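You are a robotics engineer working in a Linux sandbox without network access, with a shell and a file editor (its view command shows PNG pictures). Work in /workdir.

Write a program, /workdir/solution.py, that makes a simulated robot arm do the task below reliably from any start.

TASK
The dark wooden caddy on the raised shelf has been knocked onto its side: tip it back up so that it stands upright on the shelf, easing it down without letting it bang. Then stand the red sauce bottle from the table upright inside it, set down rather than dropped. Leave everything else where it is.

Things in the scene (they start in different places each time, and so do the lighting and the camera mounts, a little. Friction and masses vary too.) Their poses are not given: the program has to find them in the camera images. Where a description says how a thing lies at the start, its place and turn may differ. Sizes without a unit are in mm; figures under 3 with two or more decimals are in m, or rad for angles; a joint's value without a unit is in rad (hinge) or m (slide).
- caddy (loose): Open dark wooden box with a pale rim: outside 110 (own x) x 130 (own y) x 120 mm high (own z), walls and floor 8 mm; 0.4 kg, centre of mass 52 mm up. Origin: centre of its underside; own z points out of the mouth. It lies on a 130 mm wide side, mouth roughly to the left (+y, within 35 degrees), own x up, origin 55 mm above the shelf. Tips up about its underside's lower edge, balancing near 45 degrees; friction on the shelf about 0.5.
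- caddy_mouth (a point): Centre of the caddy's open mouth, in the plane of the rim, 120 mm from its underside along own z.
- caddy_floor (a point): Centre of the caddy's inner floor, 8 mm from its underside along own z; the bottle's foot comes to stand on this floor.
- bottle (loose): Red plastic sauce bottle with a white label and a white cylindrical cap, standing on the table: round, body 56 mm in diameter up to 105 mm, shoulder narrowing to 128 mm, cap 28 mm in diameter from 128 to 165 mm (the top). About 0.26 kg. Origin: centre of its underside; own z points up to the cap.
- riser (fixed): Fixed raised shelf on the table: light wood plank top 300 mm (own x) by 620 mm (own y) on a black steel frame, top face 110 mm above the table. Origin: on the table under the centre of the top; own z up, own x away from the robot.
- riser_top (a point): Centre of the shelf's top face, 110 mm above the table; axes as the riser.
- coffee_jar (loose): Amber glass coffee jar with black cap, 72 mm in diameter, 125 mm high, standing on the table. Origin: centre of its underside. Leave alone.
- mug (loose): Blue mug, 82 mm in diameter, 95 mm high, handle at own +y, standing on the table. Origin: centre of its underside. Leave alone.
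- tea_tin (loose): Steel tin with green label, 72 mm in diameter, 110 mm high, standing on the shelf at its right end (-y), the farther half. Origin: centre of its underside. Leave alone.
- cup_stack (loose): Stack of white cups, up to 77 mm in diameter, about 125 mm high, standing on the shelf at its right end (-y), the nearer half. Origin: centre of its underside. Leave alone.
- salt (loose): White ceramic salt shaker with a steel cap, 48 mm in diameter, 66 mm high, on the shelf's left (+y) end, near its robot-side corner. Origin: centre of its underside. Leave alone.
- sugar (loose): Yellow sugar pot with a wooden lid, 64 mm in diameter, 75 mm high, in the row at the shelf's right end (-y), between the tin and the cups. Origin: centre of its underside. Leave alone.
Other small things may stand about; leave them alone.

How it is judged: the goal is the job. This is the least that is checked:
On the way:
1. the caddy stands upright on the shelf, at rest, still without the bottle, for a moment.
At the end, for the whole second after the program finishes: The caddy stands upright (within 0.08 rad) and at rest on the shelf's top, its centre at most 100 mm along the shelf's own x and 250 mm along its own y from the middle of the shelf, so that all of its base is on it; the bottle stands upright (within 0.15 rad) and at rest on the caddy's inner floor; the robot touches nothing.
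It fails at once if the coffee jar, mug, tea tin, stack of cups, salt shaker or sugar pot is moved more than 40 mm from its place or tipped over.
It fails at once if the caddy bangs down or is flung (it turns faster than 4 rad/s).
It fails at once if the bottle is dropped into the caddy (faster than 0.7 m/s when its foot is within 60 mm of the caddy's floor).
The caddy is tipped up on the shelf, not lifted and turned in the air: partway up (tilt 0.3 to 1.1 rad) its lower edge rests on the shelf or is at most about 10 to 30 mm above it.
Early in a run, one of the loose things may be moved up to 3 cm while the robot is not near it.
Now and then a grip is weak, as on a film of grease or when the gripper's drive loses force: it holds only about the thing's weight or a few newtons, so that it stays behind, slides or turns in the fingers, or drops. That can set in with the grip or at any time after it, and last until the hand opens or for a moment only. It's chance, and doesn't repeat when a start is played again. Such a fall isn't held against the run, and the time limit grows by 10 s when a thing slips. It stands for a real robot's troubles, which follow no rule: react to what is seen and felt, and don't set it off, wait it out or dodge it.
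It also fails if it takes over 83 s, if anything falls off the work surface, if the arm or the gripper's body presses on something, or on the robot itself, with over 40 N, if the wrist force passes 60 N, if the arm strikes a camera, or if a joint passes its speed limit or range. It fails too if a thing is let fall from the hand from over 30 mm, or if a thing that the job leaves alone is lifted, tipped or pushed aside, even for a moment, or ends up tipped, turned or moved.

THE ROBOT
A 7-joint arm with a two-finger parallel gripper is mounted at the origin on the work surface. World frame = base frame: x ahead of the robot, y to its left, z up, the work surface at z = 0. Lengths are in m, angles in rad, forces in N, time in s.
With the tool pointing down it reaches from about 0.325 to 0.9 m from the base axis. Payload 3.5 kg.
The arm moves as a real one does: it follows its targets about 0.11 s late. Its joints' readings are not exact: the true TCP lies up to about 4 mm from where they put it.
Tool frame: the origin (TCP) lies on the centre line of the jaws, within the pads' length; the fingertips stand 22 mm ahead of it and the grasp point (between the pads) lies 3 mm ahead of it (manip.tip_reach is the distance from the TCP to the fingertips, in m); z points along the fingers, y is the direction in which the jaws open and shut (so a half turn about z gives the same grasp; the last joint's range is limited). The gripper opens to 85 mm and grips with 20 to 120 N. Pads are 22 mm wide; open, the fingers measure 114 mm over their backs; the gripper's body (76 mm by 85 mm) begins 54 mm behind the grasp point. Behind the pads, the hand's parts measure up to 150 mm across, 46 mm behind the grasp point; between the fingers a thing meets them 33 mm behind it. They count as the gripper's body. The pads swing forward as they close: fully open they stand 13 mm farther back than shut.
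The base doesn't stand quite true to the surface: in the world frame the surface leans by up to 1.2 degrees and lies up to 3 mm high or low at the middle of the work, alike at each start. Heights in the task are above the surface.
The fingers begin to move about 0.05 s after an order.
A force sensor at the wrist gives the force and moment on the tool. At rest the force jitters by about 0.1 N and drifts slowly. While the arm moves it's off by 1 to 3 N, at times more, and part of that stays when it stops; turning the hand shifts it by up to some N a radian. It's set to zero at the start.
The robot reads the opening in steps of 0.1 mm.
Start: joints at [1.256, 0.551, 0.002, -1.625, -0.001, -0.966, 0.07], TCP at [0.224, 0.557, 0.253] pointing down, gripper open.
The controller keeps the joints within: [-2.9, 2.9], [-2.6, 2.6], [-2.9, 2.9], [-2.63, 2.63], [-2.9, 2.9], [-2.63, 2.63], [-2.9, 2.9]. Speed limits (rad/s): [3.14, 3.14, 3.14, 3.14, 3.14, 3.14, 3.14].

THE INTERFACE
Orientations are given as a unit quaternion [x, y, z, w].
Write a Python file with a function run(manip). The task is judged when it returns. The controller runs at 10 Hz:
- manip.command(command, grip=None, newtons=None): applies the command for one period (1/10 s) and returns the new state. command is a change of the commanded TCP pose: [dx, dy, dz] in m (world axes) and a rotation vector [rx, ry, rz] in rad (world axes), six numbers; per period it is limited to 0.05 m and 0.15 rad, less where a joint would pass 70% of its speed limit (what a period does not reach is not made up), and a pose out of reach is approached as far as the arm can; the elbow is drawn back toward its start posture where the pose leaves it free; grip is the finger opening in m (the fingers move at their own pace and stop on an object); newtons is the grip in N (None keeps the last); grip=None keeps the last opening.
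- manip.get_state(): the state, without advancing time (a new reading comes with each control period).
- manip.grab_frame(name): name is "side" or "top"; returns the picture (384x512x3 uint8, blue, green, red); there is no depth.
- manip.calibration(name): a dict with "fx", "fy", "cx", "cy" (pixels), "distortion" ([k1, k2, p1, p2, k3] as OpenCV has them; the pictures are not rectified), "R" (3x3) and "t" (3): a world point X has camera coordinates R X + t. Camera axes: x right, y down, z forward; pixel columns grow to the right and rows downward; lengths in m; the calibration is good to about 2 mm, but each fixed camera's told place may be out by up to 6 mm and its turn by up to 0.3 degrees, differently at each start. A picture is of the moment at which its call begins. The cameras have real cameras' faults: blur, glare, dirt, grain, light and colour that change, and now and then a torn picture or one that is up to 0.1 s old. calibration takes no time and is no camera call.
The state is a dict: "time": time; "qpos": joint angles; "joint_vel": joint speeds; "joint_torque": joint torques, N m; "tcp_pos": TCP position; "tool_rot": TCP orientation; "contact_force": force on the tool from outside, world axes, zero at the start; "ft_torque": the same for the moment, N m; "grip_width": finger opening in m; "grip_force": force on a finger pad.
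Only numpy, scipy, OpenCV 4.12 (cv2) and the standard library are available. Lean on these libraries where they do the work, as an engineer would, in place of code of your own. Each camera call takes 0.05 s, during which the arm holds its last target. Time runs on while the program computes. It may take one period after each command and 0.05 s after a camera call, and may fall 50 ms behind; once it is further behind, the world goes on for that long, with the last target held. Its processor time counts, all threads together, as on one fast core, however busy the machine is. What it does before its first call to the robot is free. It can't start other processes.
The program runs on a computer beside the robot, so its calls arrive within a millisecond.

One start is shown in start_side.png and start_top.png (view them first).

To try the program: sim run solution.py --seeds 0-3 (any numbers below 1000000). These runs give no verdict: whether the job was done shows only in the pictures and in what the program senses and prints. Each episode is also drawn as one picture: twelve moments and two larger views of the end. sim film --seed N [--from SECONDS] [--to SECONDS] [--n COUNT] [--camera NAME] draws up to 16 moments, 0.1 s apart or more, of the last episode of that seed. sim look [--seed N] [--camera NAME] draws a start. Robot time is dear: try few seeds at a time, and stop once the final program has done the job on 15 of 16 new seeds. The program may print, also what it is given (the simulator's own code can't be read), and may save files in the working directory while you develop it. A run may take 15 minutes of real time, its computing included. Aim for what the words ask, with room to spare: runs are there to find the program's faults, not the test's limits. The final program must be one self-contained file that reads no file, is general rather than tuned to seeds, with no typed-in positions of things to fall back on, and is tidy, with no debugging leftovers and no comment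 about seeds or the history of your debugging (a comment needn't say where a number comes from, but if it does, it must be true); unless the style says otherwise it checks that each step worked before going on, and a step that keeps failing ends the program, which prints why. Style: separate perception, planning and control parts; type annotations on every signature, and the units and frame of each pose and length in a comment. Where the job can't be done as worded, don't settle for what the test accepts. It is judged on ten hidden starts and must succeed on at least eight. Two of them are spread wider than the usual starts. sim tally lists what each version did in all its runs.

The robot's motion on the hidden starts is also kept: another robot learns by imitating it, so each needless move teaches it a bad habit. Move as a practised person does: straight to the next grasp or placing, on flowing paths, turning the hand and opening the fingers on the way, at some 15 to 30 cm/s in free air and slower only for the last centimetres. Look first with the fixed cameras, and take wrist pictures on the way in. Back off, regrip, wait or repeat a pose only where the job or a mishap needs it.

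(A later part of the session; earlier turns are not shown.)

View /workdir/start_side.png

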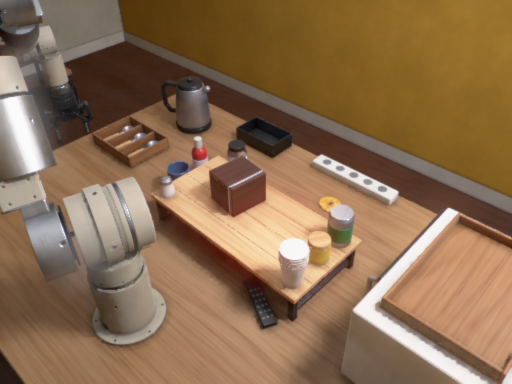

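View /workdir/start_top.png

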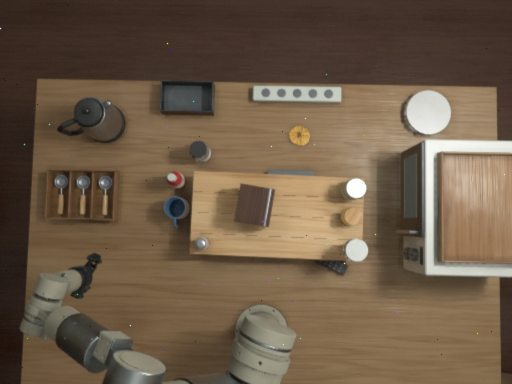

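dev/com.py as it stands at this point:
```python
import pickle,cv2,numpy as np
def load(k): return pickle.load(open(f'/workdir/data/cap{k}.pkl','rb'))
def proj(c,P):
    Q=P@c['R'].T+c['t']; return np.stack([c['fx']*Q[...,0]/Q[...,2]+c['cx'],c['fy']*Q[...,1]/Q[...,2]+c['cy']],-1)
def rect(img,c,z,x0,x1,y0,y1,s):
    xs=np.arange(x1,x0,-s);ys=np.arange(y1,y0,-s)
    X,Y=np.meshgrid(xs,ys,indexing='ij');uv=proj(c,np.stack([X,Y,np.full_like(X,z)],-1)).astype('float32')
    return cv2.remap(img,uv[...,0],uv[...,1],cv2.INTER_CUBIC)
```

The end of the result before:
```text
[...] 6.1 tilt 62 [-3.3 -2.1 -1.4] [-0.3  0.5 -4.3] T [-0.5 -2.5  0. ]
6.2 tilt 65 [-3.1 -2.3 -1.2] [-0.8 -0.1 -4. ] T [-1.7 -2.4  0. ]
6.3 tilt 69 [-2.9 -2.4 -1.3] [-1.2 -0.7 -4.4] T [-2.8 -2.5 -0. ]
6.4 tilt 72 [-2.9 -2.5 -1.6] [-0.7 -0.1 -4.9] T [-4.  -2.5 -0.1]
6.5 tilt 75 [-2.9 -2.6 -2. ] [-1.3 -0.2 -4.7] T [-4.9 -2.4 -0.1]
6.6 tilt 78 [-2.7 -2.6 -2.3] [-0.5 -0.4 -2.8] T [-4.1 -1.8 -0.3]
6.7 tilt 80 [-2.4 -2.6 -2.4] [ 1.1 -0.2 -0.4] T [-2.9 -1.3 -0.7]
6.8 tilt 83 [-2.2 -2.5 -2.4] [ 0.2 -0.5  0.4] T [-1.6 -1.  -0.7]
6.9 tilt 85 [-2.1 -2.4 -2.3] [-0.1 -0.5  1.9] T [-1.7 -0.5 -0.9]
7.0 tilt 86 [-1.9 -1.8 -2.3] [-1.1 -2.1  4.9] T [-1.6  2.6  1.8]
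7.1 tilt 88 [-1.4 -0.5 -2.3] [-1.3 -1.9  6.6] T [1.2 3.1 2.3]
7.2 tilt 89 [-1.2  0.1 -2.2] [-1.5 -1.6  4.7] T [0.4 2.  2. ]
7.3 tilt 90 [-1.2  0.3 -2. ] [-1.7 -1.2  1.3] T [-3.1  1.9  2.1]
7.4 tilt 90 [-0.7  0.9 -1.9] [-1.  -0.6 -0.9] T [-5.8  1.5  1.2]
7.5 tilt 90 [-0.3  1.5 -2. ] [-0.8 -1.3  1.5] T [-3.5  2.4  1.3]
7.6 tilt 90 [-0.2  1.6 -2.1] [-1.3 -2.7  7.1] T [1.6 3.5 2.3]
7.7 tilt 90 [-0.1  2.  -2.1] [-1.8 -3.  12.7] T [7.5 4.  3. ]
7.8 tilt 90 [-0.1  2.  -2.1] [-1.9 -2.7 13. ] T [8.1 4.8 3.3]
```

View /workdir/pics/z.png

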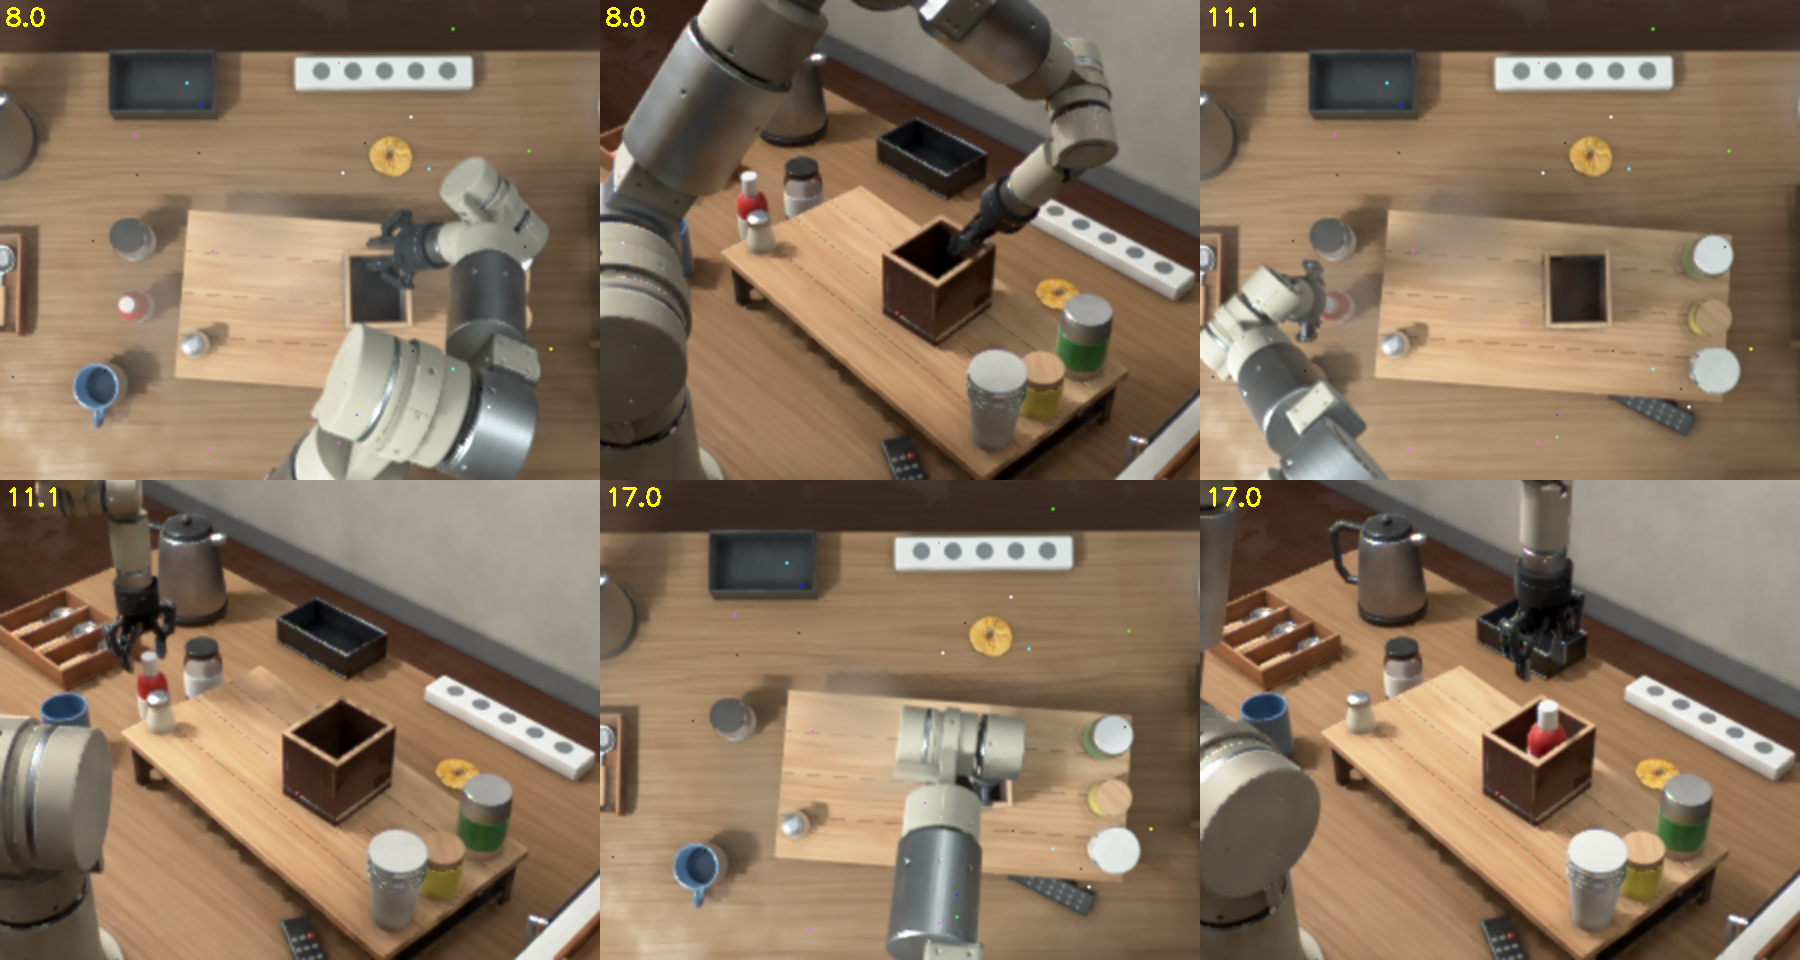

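```bash
cd /workdir/dev; cat > torn.py <<'E'
from com import *
L=[]
for k in range(24):
    d=load(k)
    for n in('top','side'):
        m=np.median(d[n],0).astype('float32')
        for i,f in enumerate(d[n]):
            e=np.abs(cv2.blur(f-m,(3,3))).mean(2); L.append((round(float(np.percentile(e,99.5)),1),round(float(e.mean()),1),k,n,i))
L.sort(reverse=True);print(L[:10])
cv2.imwrite('../pics/z.png',np.vstack([np.hstack([load(k)[n][i] for _,_,k,n,i in L[j:j+3]]) for j in(0,3)]))
E
python3 torn.py; cd ..; sim film --seed 0 --from 0 --to 6 --n 16 --camera top
```

View /workdir/pics/z.png

```text
[(95.7, 59.4, 9, 'side', 1), (70.9, 36.5, 2, 'side', 2), (53.4, 38.2, 8, 'side', 1), (52.4, 25.7, 10, 'side', 1), (51.7, 24.1, 14, 'side', 1), (47.6, 23.0, 5, 'side', 2), (46.1, 19.9, 11, 'side', 1), (43.1, 23.7, 1, 'side', 2), (43.0, 12.6, 19, 'top', 2), (41.6, 12.9, 19, 'top', 0)]
picture: /workdir/pics/part_1_0.png
```

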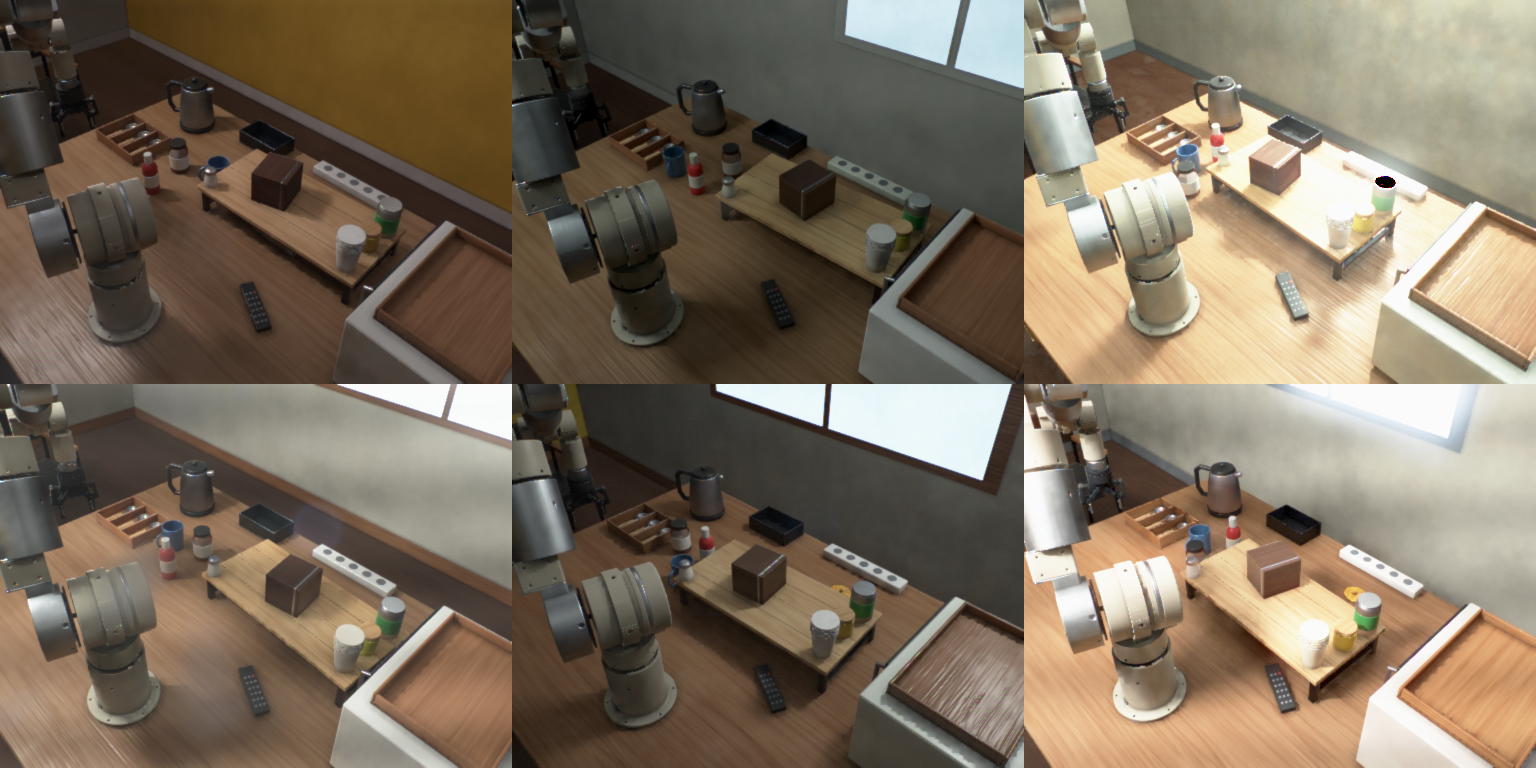

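View /workdir/pics/part_1_0.png

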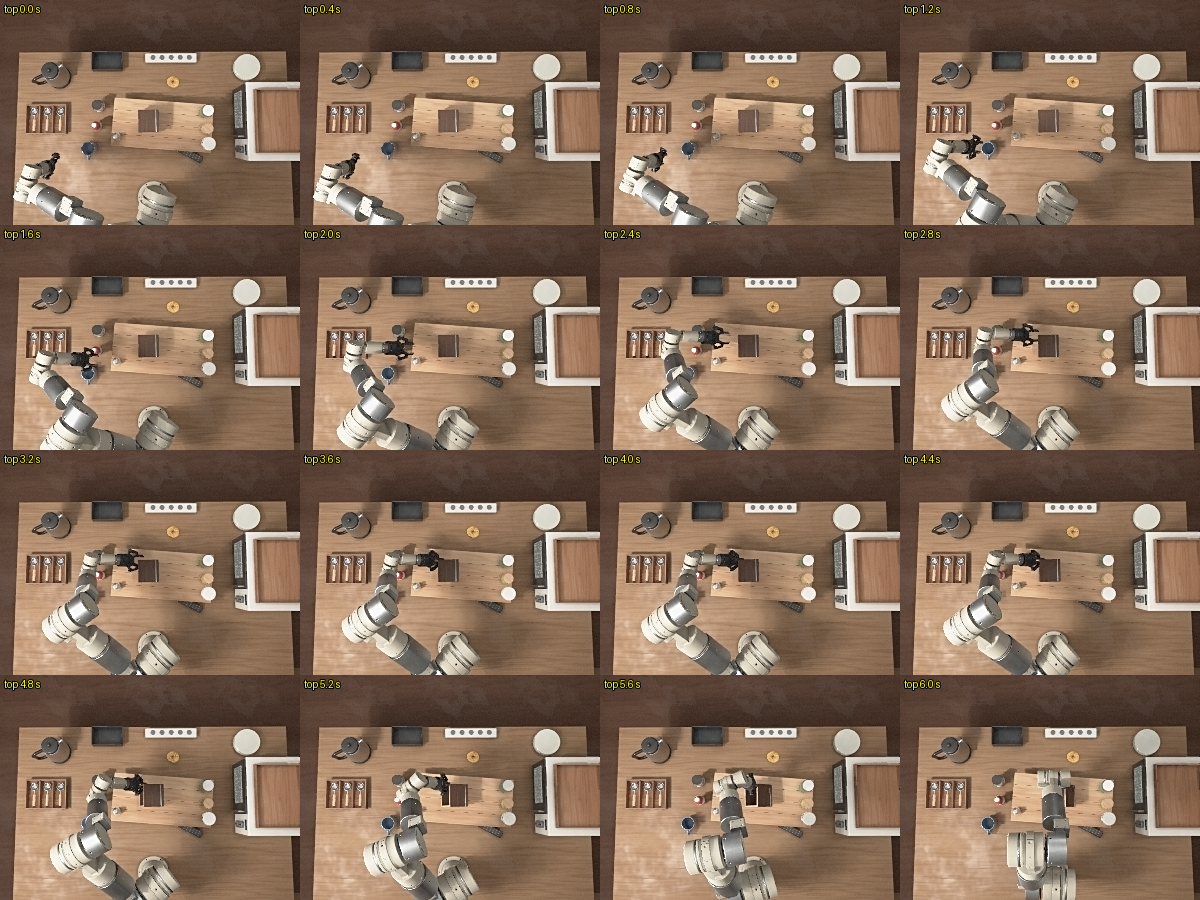

